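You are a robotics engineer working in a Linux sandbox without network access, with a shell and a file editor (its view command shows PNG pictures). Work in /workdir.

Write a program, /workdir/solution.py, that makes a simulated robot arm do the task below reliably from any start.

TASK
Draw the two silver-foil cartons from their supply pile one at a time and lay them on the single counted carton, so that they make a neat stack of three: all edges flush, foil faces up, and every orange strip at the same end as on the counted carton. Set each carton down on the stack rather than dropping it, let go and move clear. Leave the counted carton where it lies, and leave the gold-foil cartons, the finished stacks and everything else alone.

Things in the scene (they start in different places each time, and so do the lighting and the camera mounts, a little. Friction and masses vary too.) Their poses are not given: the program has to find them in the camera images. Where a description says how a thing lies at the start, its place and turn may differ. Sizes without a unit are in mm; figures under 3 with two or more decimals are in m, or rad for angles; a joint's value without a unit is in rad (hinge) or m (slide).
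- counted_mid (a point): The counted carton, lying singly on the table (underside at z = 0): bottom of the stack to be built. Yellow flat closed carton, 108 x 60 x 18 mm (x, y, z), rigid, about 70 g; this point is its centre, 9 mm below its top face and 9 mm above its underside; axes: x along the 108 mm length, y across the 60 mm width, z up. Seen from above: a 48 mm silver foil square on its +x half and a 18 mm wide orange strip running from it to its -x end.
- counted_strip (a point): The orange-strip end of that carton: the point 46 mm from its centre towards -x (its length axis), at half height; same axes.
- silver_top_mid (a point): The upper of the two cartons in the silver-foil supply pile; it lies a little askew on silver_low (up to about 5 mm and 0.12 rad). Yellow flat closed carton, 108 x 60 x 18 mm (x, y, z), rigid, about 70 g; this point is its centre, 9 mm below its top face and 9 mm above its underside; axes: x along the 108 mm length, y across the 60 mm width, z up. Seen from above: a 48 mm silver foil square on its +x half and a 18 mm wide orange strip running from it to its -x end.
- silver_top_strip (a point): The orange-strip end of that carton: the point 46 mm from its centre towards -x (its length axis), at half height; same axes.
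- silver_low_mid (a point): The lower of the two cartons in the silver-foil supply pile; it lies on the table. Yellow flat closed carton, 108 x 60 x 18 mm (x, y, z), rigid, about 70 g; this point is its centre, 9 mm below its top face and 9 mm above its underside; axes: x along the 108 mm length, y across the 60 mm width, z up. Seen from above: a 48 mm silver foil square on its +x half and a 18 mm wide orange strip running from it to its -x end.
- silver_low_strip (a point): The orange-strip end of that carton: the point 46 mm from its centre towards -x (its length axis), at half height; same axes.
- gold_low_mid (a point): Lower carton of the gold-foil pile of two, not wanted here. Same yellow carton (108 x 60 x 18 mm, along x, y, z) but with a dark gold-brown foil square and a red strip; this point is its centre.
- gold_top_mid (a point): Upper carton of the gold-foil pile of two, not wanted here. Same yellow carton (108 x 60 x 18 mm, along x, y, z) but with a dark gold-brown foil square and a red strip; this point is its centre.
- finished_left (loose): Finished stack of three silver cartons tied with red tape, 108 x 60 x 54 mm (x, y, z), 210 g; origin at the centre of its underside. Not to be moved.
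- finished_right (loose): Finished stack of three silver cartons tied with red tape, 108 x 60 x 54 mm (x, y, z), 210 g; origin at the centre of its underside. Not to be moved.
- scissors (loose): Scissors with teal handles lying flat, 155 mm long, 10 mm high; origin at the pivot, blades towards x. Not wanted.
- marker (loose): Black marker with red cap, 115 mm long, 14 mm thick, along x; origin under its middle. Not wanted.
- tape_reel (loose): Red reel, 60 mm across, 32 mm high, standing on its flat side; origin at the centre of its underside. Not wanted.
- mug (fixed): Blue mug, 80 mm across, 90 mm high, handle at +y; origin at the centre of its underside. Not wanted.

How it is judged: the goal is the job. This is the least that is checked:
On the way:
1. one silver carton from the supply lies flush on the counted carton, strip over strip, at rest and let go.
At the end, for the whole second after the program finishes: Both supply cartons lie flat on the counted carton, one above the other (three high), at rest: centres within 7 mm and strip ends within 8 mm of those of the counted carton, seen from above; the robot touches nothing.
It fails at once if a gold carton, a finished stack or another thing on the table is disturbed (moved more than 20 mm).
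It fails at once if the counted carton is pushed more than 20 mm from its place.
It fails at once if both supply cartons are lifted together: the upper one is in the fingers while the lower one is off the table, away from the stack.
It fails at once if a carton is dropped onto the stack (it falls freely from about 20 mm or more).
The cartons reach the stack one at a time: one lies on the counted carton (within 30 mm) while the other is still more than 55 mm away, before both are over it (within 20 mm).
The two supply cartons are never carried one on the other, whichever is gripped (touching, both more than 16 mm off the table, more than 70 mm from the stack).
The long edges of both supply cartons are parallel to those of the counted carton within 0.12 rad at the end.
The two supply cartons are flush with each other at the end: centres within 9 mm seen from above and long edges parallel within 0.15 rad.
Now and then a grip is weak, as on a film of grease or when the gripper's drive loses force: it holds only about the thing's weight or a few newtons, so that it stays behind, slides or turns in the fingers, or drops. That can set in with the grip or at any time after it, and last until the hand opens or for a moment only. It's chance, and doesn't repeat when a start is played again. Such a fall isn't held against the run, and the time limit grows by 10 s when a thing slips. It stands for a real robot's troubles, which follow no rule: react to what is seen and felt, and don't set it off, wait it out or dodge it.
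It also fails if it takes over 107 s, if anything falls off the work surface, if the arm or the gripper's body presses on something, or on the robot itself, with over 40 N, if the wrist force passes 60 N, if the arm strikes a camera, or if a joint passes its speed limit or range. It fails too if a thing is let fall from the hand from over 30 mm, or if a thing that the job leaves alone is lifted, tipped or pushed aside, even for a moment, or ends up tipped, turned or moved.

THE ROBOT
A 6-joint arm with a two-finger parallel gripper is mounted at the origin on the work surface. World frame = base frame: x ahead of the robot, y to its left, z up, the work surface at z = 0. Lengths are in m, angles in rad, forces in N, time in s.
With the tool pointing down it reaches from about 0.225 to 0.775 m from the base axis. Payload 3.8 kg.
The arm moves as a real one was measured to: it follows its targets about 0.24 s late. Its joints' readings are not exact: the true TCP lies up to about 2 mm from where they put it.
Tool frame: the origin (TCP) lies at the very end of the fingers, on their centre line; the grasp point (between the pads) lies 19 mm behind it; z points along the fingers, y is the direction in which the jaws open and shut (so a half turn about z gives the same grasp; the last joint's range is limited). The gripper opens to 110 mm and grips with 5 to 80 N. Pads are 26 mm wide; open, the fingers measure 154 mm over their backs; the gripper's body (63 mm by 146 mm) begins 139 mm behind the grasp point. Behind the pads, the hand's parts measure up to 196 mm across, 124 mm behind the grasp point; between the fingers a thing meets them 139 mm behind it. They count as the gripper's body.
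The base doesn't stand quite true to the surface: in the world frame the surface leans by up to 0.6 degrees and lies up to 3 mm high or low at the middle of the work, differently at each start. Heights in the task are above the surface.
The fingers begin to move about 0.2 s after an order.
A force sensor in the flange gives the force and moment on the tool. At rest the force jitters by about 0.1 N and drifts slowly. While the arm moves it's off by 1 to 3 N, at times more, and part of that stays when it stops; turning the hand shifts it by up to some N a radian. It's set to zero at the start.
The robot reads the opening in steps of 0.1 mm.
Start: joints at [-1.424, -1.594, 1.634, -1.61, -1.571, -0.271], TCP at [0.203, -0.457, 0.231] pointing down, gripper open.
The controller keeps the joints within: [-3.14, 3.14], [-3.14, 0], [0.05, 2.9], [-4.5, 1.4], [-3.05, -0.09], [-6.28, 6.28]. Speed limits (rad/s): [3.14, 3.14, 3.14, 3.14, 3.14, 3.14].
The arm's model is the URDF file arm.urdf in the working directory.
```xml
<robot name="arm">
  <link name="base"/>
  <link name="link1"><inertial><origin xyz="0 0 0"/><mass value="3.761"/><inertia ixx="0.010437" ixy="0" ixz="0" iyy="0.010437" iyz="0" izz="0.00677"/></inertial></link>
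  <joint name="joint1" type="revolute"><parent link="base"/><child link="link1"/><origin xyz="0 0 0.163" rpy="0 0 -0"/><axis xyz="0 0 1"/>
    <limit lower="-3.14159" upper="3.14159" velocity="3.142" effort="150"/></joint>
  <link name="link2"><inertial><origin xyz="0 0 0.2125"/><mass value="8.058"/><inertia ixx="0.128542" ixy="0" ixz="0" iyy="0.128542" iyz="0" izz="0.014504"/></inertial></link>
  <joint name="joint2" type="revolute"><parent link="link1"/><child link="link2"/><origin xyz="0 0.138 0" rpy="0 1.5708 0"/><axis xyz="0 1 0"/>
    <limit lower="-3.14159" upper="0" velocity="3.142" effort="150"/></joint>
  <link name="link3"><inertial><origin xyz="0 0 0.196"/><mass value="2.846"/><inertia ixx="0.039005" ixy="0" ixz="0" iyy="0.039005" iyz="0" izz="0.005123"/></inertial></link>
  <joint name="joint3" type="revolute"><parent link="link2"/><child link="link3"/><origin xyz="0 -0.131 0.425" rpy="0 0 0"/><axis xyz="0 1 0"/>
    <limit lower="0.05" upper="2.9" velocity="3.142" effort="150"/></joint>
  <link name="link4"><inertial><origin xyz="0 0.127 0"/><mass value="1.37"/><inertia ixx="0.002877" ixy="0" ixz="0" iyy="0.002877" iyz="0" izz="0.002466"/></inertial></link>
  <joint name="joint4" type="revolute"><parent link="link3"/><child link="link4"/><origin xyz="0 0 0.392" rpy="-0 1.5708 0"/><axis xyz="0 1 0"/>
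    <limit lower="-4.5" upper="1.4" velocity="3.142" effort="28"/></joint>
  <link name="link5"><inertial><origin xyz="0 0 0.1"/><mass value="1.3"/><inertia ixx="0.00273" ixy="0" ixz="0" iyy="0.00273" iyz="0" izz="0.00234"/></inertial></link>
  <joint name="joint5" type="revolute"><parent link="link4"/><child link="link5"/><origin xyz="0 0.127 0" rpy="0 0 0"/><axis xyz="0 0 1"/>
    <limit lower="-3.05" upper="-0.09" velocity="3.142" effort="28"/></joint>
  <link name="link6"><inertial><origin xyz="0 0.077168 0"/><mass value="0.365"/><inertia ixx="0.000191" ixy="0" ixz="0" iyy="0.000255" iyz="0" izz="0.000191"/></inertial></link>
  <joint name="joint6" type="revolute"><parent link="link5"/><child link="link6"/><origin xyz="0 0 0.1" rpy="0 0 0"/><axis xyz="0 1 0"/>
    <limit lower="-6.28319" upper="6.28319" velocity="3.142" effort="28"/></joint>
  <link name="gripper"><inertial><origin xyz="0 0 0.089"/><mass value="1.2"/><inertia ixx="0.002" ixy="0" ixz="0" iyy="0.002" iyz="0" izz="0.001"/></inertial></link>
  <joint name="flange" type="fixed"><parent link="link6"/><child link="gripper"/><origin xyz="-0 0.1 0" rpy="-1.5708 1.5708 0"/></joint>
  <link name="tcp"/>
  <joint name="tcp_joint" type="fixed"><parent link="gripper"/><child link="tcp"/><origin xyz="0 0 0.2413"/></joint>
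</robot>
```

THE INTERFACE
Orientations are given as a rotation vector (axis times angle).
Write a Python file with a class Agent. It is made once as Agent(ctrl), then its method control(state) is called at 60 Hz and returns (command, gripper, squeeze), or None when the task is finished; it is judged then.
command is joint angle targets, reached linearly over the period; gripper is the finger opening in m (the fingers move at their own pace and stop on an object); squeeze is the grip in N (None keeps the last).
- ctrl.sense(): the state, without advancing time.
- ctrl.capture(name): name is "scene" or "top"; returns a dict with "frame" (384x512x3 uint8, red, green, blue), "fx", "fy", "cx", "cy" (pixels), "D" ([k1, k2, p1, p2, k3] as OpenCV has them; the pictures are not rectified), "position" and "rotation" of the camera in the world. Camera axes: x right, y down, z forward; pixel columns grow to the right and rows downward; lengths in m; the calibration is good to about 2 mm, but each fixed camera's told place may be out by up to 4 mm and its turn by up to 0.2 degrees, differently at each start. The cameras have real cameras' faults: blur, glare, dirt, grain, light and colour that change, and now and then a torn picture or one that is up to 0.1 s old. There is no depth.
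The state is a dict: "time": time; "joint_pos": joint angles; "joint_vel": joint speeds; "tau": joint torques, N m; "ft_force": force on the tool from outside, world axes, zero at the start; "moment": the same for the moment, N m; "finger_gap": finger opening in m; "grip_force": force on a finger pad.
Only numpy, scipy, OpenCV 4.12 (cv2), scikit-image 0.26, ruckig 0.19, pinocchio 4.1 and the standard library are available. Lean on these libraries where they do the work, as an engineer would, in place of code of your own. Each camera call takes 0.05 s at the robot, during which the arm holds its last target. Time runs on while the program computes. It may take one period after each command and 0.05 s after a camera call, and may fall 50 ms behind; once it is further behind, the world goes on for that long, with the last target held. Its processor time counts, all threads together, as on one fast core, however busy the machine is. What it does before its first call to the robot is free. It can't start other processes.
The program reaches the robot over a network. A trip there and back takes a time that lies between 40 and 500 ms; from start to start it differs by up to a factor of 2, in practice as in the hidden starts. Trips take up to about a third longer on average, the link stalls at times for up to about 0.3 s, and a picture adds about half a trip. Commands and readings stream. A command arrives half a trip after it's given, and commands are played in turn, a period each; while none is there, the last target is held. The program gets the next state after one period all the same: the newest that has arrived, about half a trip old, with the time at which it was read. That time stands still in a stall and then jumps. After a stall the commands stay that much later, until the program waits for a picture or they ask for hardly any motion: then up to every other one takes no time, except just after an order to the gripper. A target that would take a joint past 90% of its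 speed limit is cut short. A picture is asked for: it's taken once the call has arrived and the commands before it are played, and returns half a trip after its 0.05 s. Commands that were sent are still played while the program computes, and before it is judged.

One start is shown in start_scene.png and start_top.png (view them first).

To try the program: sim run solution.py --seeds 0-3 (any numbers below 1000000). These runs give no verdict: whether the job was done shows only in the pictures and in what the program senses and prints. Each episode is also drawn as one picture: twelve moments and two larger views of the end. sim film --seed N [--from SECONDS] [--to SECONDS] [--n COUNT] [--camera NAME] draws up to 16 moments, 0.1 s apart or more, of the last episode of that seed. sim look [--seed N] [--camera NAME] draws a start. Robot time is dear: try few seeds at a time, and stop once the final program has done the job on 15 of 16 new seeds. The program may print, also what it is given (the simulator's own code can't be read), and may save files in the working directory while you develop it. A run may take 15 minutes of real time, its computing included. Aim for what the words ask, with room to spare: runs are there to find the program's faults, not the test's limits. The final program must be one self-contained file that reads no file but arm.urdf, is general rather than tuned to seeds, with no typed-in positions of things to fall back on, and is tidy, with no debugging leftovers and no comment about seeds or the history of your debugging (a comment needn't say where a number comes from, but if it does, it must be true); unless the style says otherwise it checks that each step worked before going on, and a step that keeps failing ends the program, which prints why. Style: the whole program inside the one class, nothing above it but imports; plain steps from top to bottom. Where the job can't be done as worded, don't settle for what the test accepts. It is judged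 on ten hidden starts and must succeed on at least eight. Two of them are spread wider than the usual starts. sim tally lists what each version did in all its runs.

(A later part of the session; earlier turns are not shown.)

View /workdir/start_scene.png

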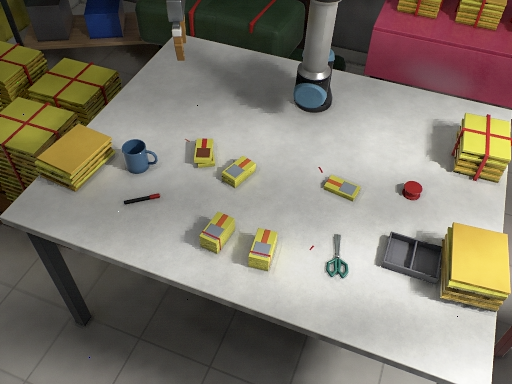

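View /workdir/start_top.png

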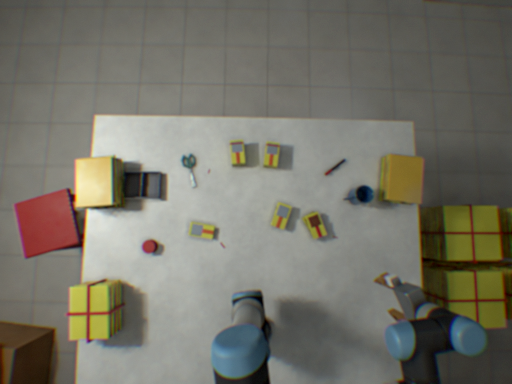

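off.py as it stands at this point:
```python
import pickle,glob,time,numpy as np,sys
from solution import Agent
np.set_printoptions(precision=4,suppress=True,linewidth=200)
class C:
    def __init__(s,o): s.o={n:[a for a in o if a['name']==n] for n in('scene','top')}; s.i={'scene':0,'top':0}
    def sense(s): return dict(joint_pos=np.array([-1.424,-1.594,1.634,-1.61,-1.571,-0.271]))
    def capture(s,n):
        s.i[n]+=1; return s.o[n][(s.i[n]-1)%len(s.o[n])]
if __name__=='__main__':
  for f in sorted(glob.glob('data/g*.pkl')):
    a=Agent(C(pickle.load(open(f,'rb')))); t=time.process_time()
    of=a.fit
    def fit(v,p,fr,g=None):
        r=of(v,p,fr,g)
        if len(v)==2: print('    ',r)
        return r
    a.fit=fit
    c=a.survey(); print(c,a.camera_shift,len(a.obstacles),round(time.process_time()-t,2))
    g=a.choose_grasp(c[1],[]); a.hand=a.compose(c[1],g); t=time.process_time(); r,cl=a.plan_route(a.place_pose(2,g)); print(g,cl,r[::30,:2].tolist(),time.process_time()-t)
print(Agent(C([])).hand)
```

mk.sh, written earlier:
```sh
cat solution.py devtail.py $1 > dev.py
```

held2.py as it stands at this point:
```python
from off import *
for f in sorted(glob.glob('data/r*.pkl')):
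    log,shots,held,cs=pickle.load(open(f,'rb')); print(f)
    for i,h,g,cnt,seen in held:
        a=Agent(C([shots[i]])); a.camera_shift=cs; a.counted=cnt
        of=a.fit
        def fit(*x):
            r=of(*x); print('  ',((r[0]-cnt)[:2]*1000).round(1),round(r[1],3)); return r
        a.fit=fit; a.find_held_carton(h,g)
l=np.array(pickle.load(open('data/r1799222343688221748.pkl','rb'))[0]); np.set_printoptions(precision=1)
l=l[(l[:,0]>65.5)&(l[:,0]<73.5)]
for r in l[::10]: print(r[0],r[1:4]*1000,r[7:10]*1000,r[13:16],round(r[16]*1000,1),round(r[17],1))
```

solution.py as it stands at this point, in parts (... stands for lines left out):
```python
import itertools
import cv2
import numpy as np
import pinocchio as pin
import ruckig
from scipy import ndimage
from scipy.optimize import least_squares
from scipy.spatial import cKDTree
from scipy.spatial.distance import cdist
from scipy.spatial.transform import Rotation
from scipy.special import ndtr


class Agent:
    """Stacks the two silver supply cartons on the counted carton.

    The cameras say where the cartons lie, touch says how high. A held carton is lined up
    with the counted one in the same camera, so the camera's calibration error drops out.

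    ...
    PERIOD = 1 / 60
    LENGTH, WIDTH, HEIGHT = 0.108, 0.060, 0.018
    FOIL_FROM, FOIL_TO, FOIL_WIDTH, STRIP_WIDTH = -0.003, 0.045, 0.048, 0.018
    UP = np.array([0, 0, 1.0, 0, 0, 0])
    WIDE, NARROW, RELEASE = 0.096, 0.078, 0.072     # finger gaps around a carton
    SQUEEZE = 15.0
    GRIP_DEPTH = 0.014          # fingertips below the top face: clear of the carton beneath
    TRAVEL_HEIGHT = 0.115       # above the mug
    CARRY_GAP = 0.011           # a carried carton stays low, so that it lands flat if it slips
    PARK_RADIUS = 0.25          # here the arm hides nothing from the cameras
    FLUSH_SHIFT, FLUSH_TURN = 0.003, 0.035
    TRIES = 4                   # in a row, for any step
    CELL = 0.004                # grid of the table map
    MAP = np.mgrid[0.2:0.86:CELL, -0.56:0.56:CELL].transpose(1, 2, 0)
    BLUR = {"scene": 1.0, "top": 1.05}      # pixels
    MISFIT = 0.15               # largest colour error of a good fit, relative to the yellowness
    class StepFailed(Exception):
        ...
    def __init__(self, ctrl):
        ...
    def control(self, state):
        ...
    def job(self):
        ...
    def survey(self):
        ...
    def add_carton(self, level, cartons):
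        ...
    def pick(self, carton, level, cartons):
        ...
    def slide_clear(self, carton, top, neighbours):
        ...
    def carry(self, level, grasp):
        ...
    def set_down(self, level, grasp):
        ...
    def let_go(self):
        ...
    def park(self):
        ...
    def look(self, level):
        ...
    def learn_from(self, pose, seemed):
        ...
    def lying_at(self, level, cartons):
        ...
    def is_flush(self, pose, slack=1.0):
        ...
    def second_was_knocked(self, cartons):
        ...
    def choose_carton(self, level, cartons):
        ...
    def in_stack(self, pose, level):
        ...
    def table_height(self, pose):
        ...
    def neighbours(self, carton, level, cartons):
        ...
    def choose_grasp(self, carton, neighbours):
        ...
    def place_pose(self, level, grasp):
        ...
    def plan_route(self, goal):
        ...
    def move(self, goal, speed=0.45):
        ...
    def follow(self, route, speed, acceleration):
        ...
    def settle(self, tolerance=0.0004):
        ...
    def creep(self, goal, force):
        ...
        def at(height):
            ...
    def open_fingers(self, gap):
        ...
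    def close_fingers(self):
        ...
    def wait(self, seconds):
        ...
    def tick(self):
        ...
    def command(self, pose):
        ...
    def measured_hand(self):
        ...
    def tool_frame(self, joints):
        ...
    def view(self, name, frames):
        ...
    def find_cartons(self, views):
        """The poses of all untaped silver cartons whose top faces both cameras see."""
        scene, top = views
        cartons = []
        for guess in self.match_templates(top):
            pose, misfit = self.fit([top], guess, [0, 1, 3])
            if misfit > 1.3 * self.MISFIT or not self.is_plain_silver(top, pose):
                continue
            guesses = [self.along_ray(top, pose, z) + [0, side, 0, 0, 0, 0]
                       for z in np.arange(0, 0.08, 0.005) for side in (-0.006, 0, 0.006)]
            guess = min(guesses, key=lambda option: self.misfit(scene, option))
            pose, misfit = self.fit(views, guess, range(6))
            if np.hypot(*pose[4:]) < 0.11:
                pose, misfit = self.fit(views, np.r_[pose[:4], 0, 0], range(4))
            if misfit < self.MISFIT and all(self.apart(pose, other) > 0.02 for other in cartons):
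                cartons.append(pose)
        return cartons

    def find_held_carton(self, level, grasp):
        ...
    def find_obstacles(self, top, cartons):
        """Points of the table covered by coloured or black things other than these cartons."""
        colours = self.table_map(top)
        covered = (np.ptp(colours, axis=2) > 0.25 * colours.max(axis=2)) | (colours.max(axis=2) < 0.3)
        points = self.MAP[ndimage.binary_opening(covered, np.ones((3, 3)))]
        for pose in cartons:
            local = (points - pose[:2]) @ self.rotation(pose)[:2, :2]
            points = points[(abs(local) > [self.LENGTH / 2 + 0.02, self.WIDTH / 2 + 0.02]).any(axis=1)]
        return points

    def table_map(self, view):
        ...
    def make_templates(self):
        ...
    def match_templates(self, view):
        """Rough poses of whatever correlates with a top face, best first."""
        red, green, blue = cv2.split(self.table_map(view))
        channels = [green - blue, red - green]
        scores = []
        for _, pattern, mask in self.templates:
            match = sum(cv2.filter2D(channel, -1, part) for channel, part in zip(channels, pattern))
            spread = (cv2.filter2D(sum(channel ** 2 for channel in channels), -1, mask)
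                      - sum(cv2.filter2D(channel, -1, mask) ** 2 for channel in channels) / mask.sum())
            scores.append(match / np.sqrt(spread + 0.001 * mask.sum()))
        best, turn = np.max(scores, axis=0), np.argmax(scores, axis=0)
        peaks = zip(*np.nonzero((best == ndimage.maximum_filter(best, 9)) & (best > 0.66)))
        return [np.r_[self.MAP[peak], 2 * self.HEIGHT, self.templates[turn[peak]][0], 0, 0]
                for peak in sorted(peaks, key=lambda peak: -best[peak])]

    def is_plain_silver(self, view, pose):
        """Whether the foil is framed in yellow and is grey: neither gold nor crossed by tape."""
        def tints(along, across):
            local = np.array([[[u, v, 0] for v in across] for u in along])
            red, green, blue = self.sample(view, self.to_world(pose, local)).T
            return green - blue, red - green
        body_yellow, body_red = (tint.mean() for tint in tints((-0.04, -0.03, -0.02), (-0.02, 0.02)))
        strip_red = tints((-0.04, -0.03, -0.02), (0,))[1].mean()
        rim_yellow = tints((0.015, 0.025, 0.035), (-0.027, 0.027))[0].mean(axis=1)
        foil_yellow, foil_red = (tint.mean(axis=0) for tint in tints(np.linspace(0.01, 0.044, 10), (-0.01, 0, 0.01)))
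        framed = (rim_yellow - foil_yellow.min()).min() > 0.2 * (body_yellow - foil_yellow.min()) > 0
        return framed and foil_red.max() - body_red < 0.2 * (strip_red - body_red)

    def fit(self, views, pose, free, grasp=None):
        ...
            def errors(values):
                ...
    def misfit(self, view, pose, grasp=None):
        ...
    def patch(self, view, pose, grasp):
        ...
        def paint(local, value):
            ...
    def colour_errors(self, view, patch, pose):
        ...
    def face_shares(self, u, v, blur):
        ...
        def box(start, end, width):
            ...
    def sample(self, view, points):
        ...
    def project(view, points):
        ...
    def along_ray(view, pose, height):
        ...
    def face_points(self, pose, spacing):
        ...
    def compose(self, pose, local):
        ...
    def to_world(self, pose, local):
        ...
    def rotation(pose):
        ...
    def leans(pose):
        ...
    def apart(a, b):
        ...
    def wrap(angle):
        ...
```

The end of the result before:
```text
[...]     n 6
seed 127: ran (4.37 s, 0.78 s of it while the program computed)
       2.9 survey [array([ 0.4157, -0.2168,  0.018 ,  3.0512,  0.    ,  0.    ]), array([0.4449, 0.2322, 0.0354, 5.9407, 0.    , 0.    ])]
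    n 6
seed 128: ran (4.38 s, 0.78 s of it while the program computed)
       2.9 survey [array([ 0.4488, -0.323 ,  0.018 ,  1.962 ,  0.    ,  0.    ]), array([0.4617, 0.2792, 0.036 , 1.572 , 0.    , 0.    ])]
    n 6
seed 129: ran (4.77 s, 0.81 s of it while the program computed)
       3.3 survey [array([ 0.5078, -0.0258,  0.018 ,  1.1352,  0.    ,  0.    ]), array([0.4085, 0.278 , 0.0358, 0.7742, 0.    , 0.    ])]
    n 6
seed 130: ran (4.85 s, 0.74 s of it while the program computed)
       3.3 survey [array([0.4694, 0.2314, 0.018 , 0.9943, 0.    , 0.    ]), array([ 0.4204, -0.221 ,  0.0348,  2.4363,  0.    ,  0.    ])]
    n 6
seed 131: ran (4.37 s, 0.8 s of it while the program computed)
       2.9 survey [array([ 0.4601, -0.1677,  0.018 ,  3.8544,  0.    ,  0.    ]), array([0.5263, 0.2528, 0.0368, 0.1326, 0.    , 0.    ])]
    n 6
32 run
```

```bash
cd /workdir; cat > marg.py <<'E'
from off import *
import cv2, re, solution
src=open('solution.py').read().replace("        return framed and foil_red","        self.M.append((((rim_yellow - foil_yellow.min()).min())/(body_yellow - foil_yellow.min()),(foil_red.max() - body_red)/(strip_red - body_red),self.lastm,pose[0]))\n        return framed and foil_red").replace("            if misfit > 1.3","            self.lastm=misfit\n            if misfit > 1.3").replace("            if misfit < self.MISFIT and all","            self.J.append((misfit,tilt))\n            if misfit < self.MISFIT and all").replace("            if np.hypot(*pose[4:])","            tilt=np.hypot(*pose[4:])\n            if np.hypot(*pose[4:])").replace("        return [np.r_[self.MAP[peak]","        peaks=list(peaks); self.P={tuple(self.MAP[p]):best[p] for p in peaks}\n        return [np.r_[self.MAP[peak]")
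ns={}; exec(src,ns); A=ns['Agent']
M=[];J=[];S=[];tiles=[];tears=[]
for f in sorted(glob.glob('data/r*.pkl')):
    log,shots,held,cs=pickle.load(open(f,'rb'))
    a=A(C(shots[:6])); a.M=M;a.J=J; a.camera_shift=cs
    for i in range(3):
        c=a.find_cartons([a.view('scene',1),a.view('top',1)])
        if len(c)!=2: print(f,i,c)
        for p in c: S.append(max(v for k,v in a.P.items() if a.apart(k,p)<.02))
    for k in (0,3):
        fr=np.array([s['frame'] for s in shots[k:k+3]],np.float32).mean(3); fr/=fr.mean((1,2),keepdims=True)
        d=abs(cv2.GaussianBlur((fr-np.median(fr,0)).transpose(1,2,0),(0,0),1)); 
        for i in range(3): tears.append((np.percentile(d[...,i],99.5),f,k+i))
    a=Agent(C(shots[:6])); c=a.survey(); g,o,r=a.choose_grasp(c[1],a.neighbours(c[1],2,c)); a.hand=a.compose(c[1],g); rt,cl=a.plan_route(a.place_pose(2,g))
    if not cl or r<.01 or o<.09 or g[0]:
        v=a.view('top',3); im=cv2.resize(np.uint8(np.clip(a.table_map(v)*150,0,255))[...,::-1],None,fx=2.5,fy=2.5)
        for pts,col in((a.obstacles,(255,0,255)),(rt[:,:2],(0,160,0) if cl else (0,0,255))):
            for p in pts: q=((p-[.2,-.56])/.004*2.5+1).astype(int); im[np.clip(q[0],0,im.shape[0]-1),np.clip(q[1],0,699)]=col
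        tiles.append(im)
M=np.array(M);J=np.array(J); ok=(M[:,0]>.2)&(M[:,1]<.2)
print('score',np.sort(S)[:4]); print('accepted rim',np.sort(M[ok,0])[:4],'red',np.sort(M[ok,1])[-4:],'mis',np.sort(M[ok,2])[-4:])
print('rej by rim only',np.sort(M[(M[:,0]<=.2)&(M[:,1]<.2),0])[-4:],'rej by red only',np.sort(M[(M[:,0]>.2)&(M[:,1]>=.2),1])[:6])
print('joint',np.sort(J[:,0])[-5:],'tilt',np.sort(J[:,1])[-5:])
tears.sort(reverse=True); print(tears[:6])
while len(tiles)%2: tiles.append(tiles[0]*0)
cv2.imwrite('m1.png',np.vstack([np.hstack(tiles[i:i+2]) for i in range(0,len(tiles),2)]))
cv2.imwrite('m2.png',np.hstack([pickle.load(open(f,'rb'))[1][i]['frame'][...,::-1] for _,f,i in tears[:3]]))
E
OMP_NUM_THREADS=1 python marg.py
```

View /workdir/m1.png

View /workdir/m2.png

```text
[ 0.2029 -0.4568  0.2308  1.9886 -0.0008 -0.    ]
score [0.8579 0.86   0.8695 0.8715]
accepted rim [0.4283 0.436  0.442  0.4501] red [0.0658 0.0668 0.067  0.0788] mis [0.0734 0.0749 0.0754 0.0774]
rej by rim only [0.1199 0.1233 0.1311 0.1376] rej by red only [0.2665 0.2851 0.2944 0.2953 0.2957 0.3052]
joint [0.0676 0.0677 0.0684 0.0684 0.0705] tilt [0.0432 0.049  0.0495 0.0841 0.1051]
[(np.float32(0.8222762), 'data/r1799223059801137754.pkl', 4), (np.float32(0.4536304), 'data/r1799223015210896772.pkl', 2), (np.float32(0.42690688), 'data/r1799223035583232078.pkl', 1), (np.float32(0.37324032), 'data/r1799223015210896772.pkl', 0), (np.float32(0.3183155), 'data/r1799223015210896772.pkl', 1), (np.float32(0.31203568), 'data/r1799223023350803647.pkl', 1)]
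```

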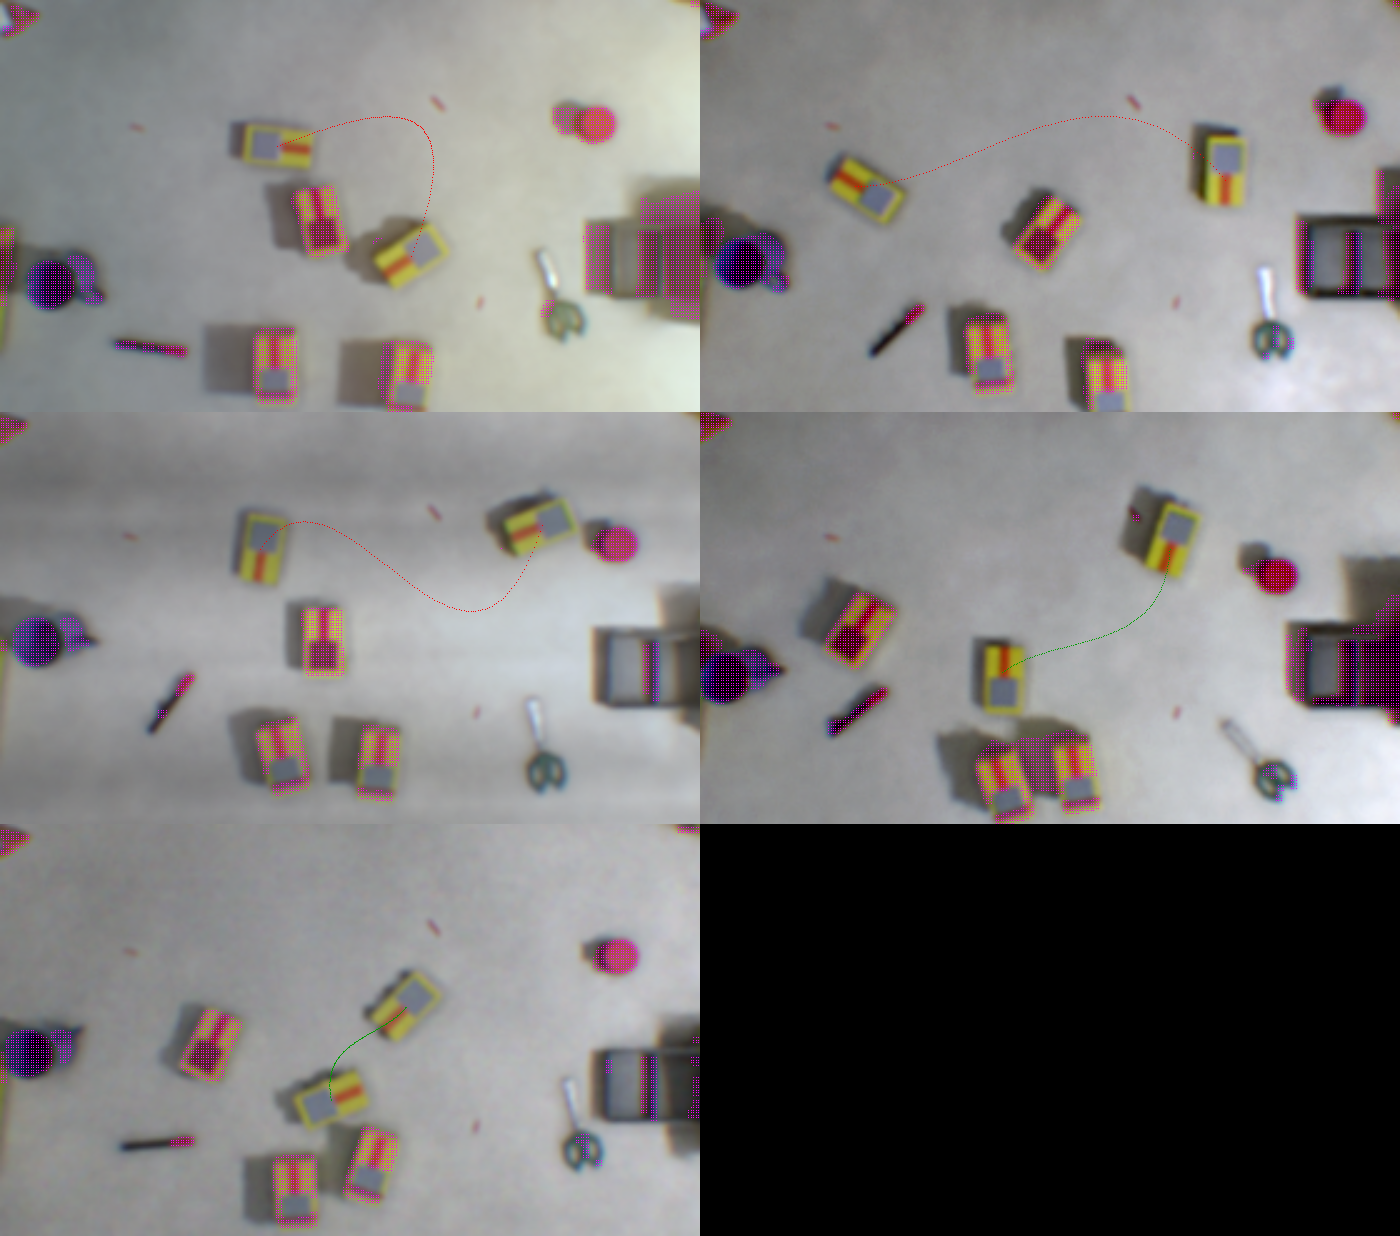

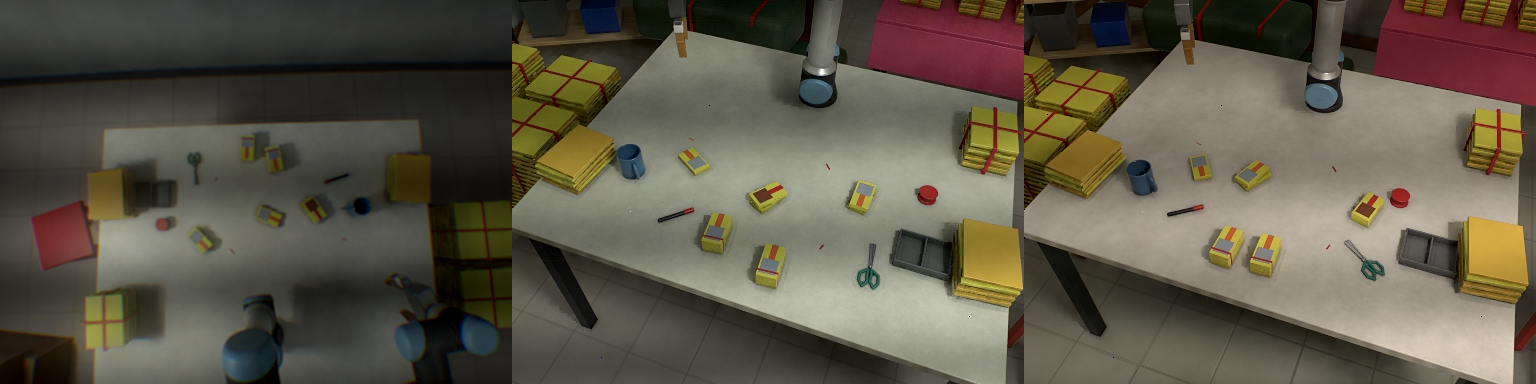

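```bash
cd /workdir; python - <<'E'
s=open('solution.py').read()
def rep(a,b):
    global s
    assert s.count(a)==1,a
    s=s.replace(a,b)
rep('> 0.2 * (body_yellow','> 0.28 * (body_yellow')
rep('< 0.2 * (strip_red','< 0.17 * (strip_red')
rep('if np.hypot(*pose[4:]) < 0.11:','if np.hypot(*pose[4:]) < 0.135:     # less than any carton leaning on another')
rep('''        covered = (np.ptp(colours, axis=2) > 0.25 * colours.max(axis=2)) | (colours.max(axis=2) < 0.3)
        points = self.MAP[ndimage.binary_opening(covered, np.ones((3, 3)))]
''','''        brightest = colours.max(axis=2)
        covered = (np.ptp(colours, axis=2) > np.maximum(0.25 * brightest, 0.17)) | (brightest < 0.25)
        points = self.MAP[remove_small_objects(ndimage.binary_opening(covered, np.ones((3, 3))), max_size=30)]
''')
rep('from scipy.special import ndtr\n','from scipy.special import ndtr\nfrom skimage.morphology import remove_small_objects\n')
open('solution.py','w').write(s)
E
sed -i 's/if not cl or r<.01 or o<.09 or g\[0\]:/if not cl or r<.01 or o<.09 or g[0] or len(tiles)<3:/' marg.py; OMP_NUM_THREADS=1 python marg.py | head -3; mv data/r*.pkl old; sh mk.sh; sim run dev.py --seeds 102,103,109,117,120,121
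```

View /workdir/m1.png

```text
[ 0.2029 -0.4568  0.2308  1.9886 -0.0008 -0.    ]
score [0.8579 0.86   0.8695 0.8715]
accepted rim [0.4283 0.436  0.442  0.4501] red [0.0658 0.0668 0.067  0.0788] mis [0.0734 0.0749 0.0754 0.0774]
seed 102: ran (44.49 s, 1.88 s of it while the program computed)
  peaks (forces smoothed over 0.04 s; joint_speed as a share of its limit): {'wrist_N': 11.44, 'joint_speed': 0.46}
  printed:
       2.6 survey [array([ 0.6446, -0.1003,  0.018 ,  4.0388,  0.    ,  0.    ]), array([ 0.4915, -0.1804,  0.0351,  5.8553,  0.    ,  0.    ])]
       9.3 felt 34.0 from 46.1 took 3.8
      12.1 grip 0.05808 15.0
      19.2 felt 20.9 from 31.9 took 3.1
      19.8 held True [1.8 3.9] 0.041
      21.9 felt 20.7 from 23.4 took 1.1
      26.1 look [([-154.5, -81.5, 17.2], [1.644, 0.0, 0.0]), ([-0.1, -0.8, 36.0], [0.01, 0.0, 0.0])]
      31.1 grip 0.05808 15.0
      38.2 felt 38.9 from 49.9 took 3.1
      38.9 held True [0.3 0.8] 0.042
      43.1 look [([-0.6, -0.2, 53.8], [0.002, 0.0, 0.0])]
    Done: the stack is three high and flush.
    data/r1799223334501081121.pkl
seed 103: ran (56.87 s, 1.93 s of it while the program computed)
  peaks (forces smoothed over 0.04 s; joint_speed as a share of its limit): {'wrist_N': 14.25, 'joint_speed': 0.7}
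  printed:
       3.5 survey [array([ 0.4333, -0.1179,  0.018 ,  4.6118,  0.    ,  0.    ]), array([0.6081, 0.0972, 0.0366, 2.1625, 0.    , 0.    ])]
      11.5 felt 34.8 from 47.6 took 4.4
      14.7 grip 0.05819 15.0
      14.7 ROUTE NOT CLEAR
      25.9 felt 20.0 from 31.2 took 3.8
      26.7 held True [1.8 9. ] 0.035
      29.2 felt 20.0 from 22.5 took 1.2
      33.5 look [([175.5, 212.4, 18.9], [-2.473, 0.0, 0.0]), ([-0.2, -0.1, 35.8], [-0.003, 0.0, 0.0])]
      39.0 grip 0.05808 15.0
      39.0 ROUTE NOT CLEAR
      50.5 felt 38.4 from 49.0 took 3.9
      51.3 held True [0.1 0.2] 0.039
      55.4 look [([-0.5, 0.3, 53.7], [0.0, 0.0, 0.0])]
    Done: the stack is three high and flush.
    data/r1799223344727479311.pkl
seed 109: ran (55.03 s, 1.95 s of it while the program computed)
  peaks (forces smoothed over 0.04 s; joint_speed as a share of its limit): {'wrist_N': 15.04, 'joint_speed': 0.75}
  printed:
       3.8 survey [array([ 0.4181, -0.1447,  0.018 ,  2.9818,  0.    ,  0.    ]), array([0.3804, 0.3057, 0.0323, 1.9449, 0.    , 0.    ])]
      10.5 felt 36.0 from 43.3 took 3.0
      13.9 grip 0.05808 15.0
      13.9 ROUTE NOT CLEAR
      24.6 felt 26.6 from 36.7 took 3.7
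      25.4 held True [-6.2 -2.8] 0.034
      27.9 felt 26.6 from 29.1 took 1.3
      32.3 look [([1.8, -0.4, 36.2], [-0.001, 0.0, 0.0]), ([-35.4, 449.5, 14.5], [-1.024, 0.0, 0.0])]
      37.6 grip 0.05808 15.0
      37.6 ROUTE NOT CLEAR
      48.5 felt 44.9 from 55.6 took 3.9
      49.3 held True [-1.2  0.4] 0.037
      53.6 look [([0.4, 0.5, 55.1], [0.003, 0.0, 0.0])]
    Done: the stack is three high and flush.
    data/r1799223346093270590.pkl
seed 117: ran (43.48 s, 1.88 s of it while the program computed)
  peaks (forces smoothed over 0.04 s; joint_speed as a share of its limit): {'wrist_N': 11.73, 'joint_speed': 0.5}
  printed:
       2.4 survey [array([0.5978, 0.1269, 0.018 , 2.0043, 0.    , 0.    ]), array([0.4736, 0.0939, 0.0358, 4.2747, 0.    , 0.    ])]
       8.6 felt 38.7 from 46.8 took 2.4
      11.4 grip 0.05808 15.0
      18.5 felt 25.0 from 35.9 took 2.9
      19.1 held True [-3.1  3.9] 0.044
      21.1 felt 25.4 from 27.5 took 1.0
      25.2 look [([-125.1, -29.7, 17.7], [2.146, 0.0, 0.0]), ([-0.7, -0.4, 35.8], [0.01, 0.0, 0.0])]
      30.1 grip 0.05808 15.0
      37.6 felt 42.9 from 54.0 took 3.1
      38.2 held True [1.1 0.4] 0.057
      42.1 look [([0.0, -0.7, 53.7], [0.013, 0.0, 0.0])]
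    Done: the stack is three high and flush.
    data/r1799223336976473613.pkl
seed 120: ran (53.17 s, 2.07 s of it while the program computed)
  peaks (forces smoothed over 0.04 s; joint_speed as a share of its limit): {'wrist_N': 10.81, 'joint_speed': 0.51}
  printed:
       3.1 survey [array([0.4915, 0.0887, 0.018 , 2.3726, 0.    , 0.    ]), array([ 0.6414, -0.0311,  0.0356,  5.1067,  0.    ,  0.    ])]
       3.1 grasp (array([ 0.    ,  0.    , -0.014 ,  3.1416,  0.    ,  0.    ]), 0.078, np.float64(0.01))
      10.2 felt 33.9 from 46.6 took 4.0
      16.8 felt 0.0 from 38.9 took 5.6
      17.6 grip 0.05808 15.0
      25.6 felt 20.7 from 31.3 took 3.3
      26.3 held True [ 3.5 -6. ] 0.055
      28.6 felt 20.6 from 23.2 took 1.1
      32.9 look [([-0.9, -0.0, 35.8], [0.006, 0.0, 0.0]), ([150.6, -119.3, 18.0], [2.758, 0.0, 0.0])]
      32.9 grasp (array([ 0.015 ,  0.    , -0.014 ,  3.1416,  0.    ,  0.    ]), 0.096, np.float64(0.00951353789708102))
      38.6 grip 0.05819 15.0
      47.1 felt 39.1 from 49.7 took 3.2
      47.8 held True [-0. -0.] 0.054
      51.8 look [([0.2, -0.1, 54.2], [-0.006, 0.0, 0.0])]
    Done: the stack is three high and flush.
    data/r1799223386167807231.pkl
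seed 121: ran (49.55 s, 1.97 s of it while the program computed)
  peaks (forces smoothed over 0.04 s; joint_speed as a share of its limit): {'wrist_N': 13.04, 'joint_speed': 0.57}
  printed:
       3.0 survey [array([0.426 , 0.174 , 0.018 , 6.1349, 0.    , 0.    ]), array([0.5206, 0.0829, 0.0357, 3.8627, 0.    , 0.    ])]
       9.4 felt 37.4 from 46.7 took 2.9
      12.3 grip 0.05808 15.0
      19.8 felt 23.9 from 34.7 took 3.2
      20.4 held True [-9.6 -0.2] 0.038
      22.7 felt 23.9 from 26.4 took 1.1
      26.7 look [([93.1, -89.6, 17.9], [-2.407, 0.0, 0.0]), ([0.9, -0.7, 36.2], [0.004, 0.0, 0.0])]
      26.7 grasp (array([ 0.   ,  0.   , -0.014,  0.   ,  0.   ,  0.   ]), 0.078, np.float64(0.009507174583684452))
      35.0 felt 0.0 from 23.6 took 5.0
      35.8 grip 0.05808 15.0
      43.7 felt 42.1 from 52.9 took 3.2
      44.3 held True [-0.7  0.7] 0.042
      48.1 look [([-0.3, -0.3, 54.2], [0.004, 0.0, 0.0])]
    Done: the stack is three high and flush.
    data/r1799223385080441206.pkl
seed 102 drawn, picture: /workdir/pics/film_56_102.png
seed 103 drawn, picture: /workdir/pics/film_56_103.png
seed 109 drawn, picture: /workdir/pics/film_56_109.png
seed 117 drawn, picture: /workdir/pics/film_56_117.png
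seed 120 drawn, picture: /workdir/pics/film_56_120.png
seed 121 drawn, picture: /workdir/pics/film_56_121.png
6 run
```

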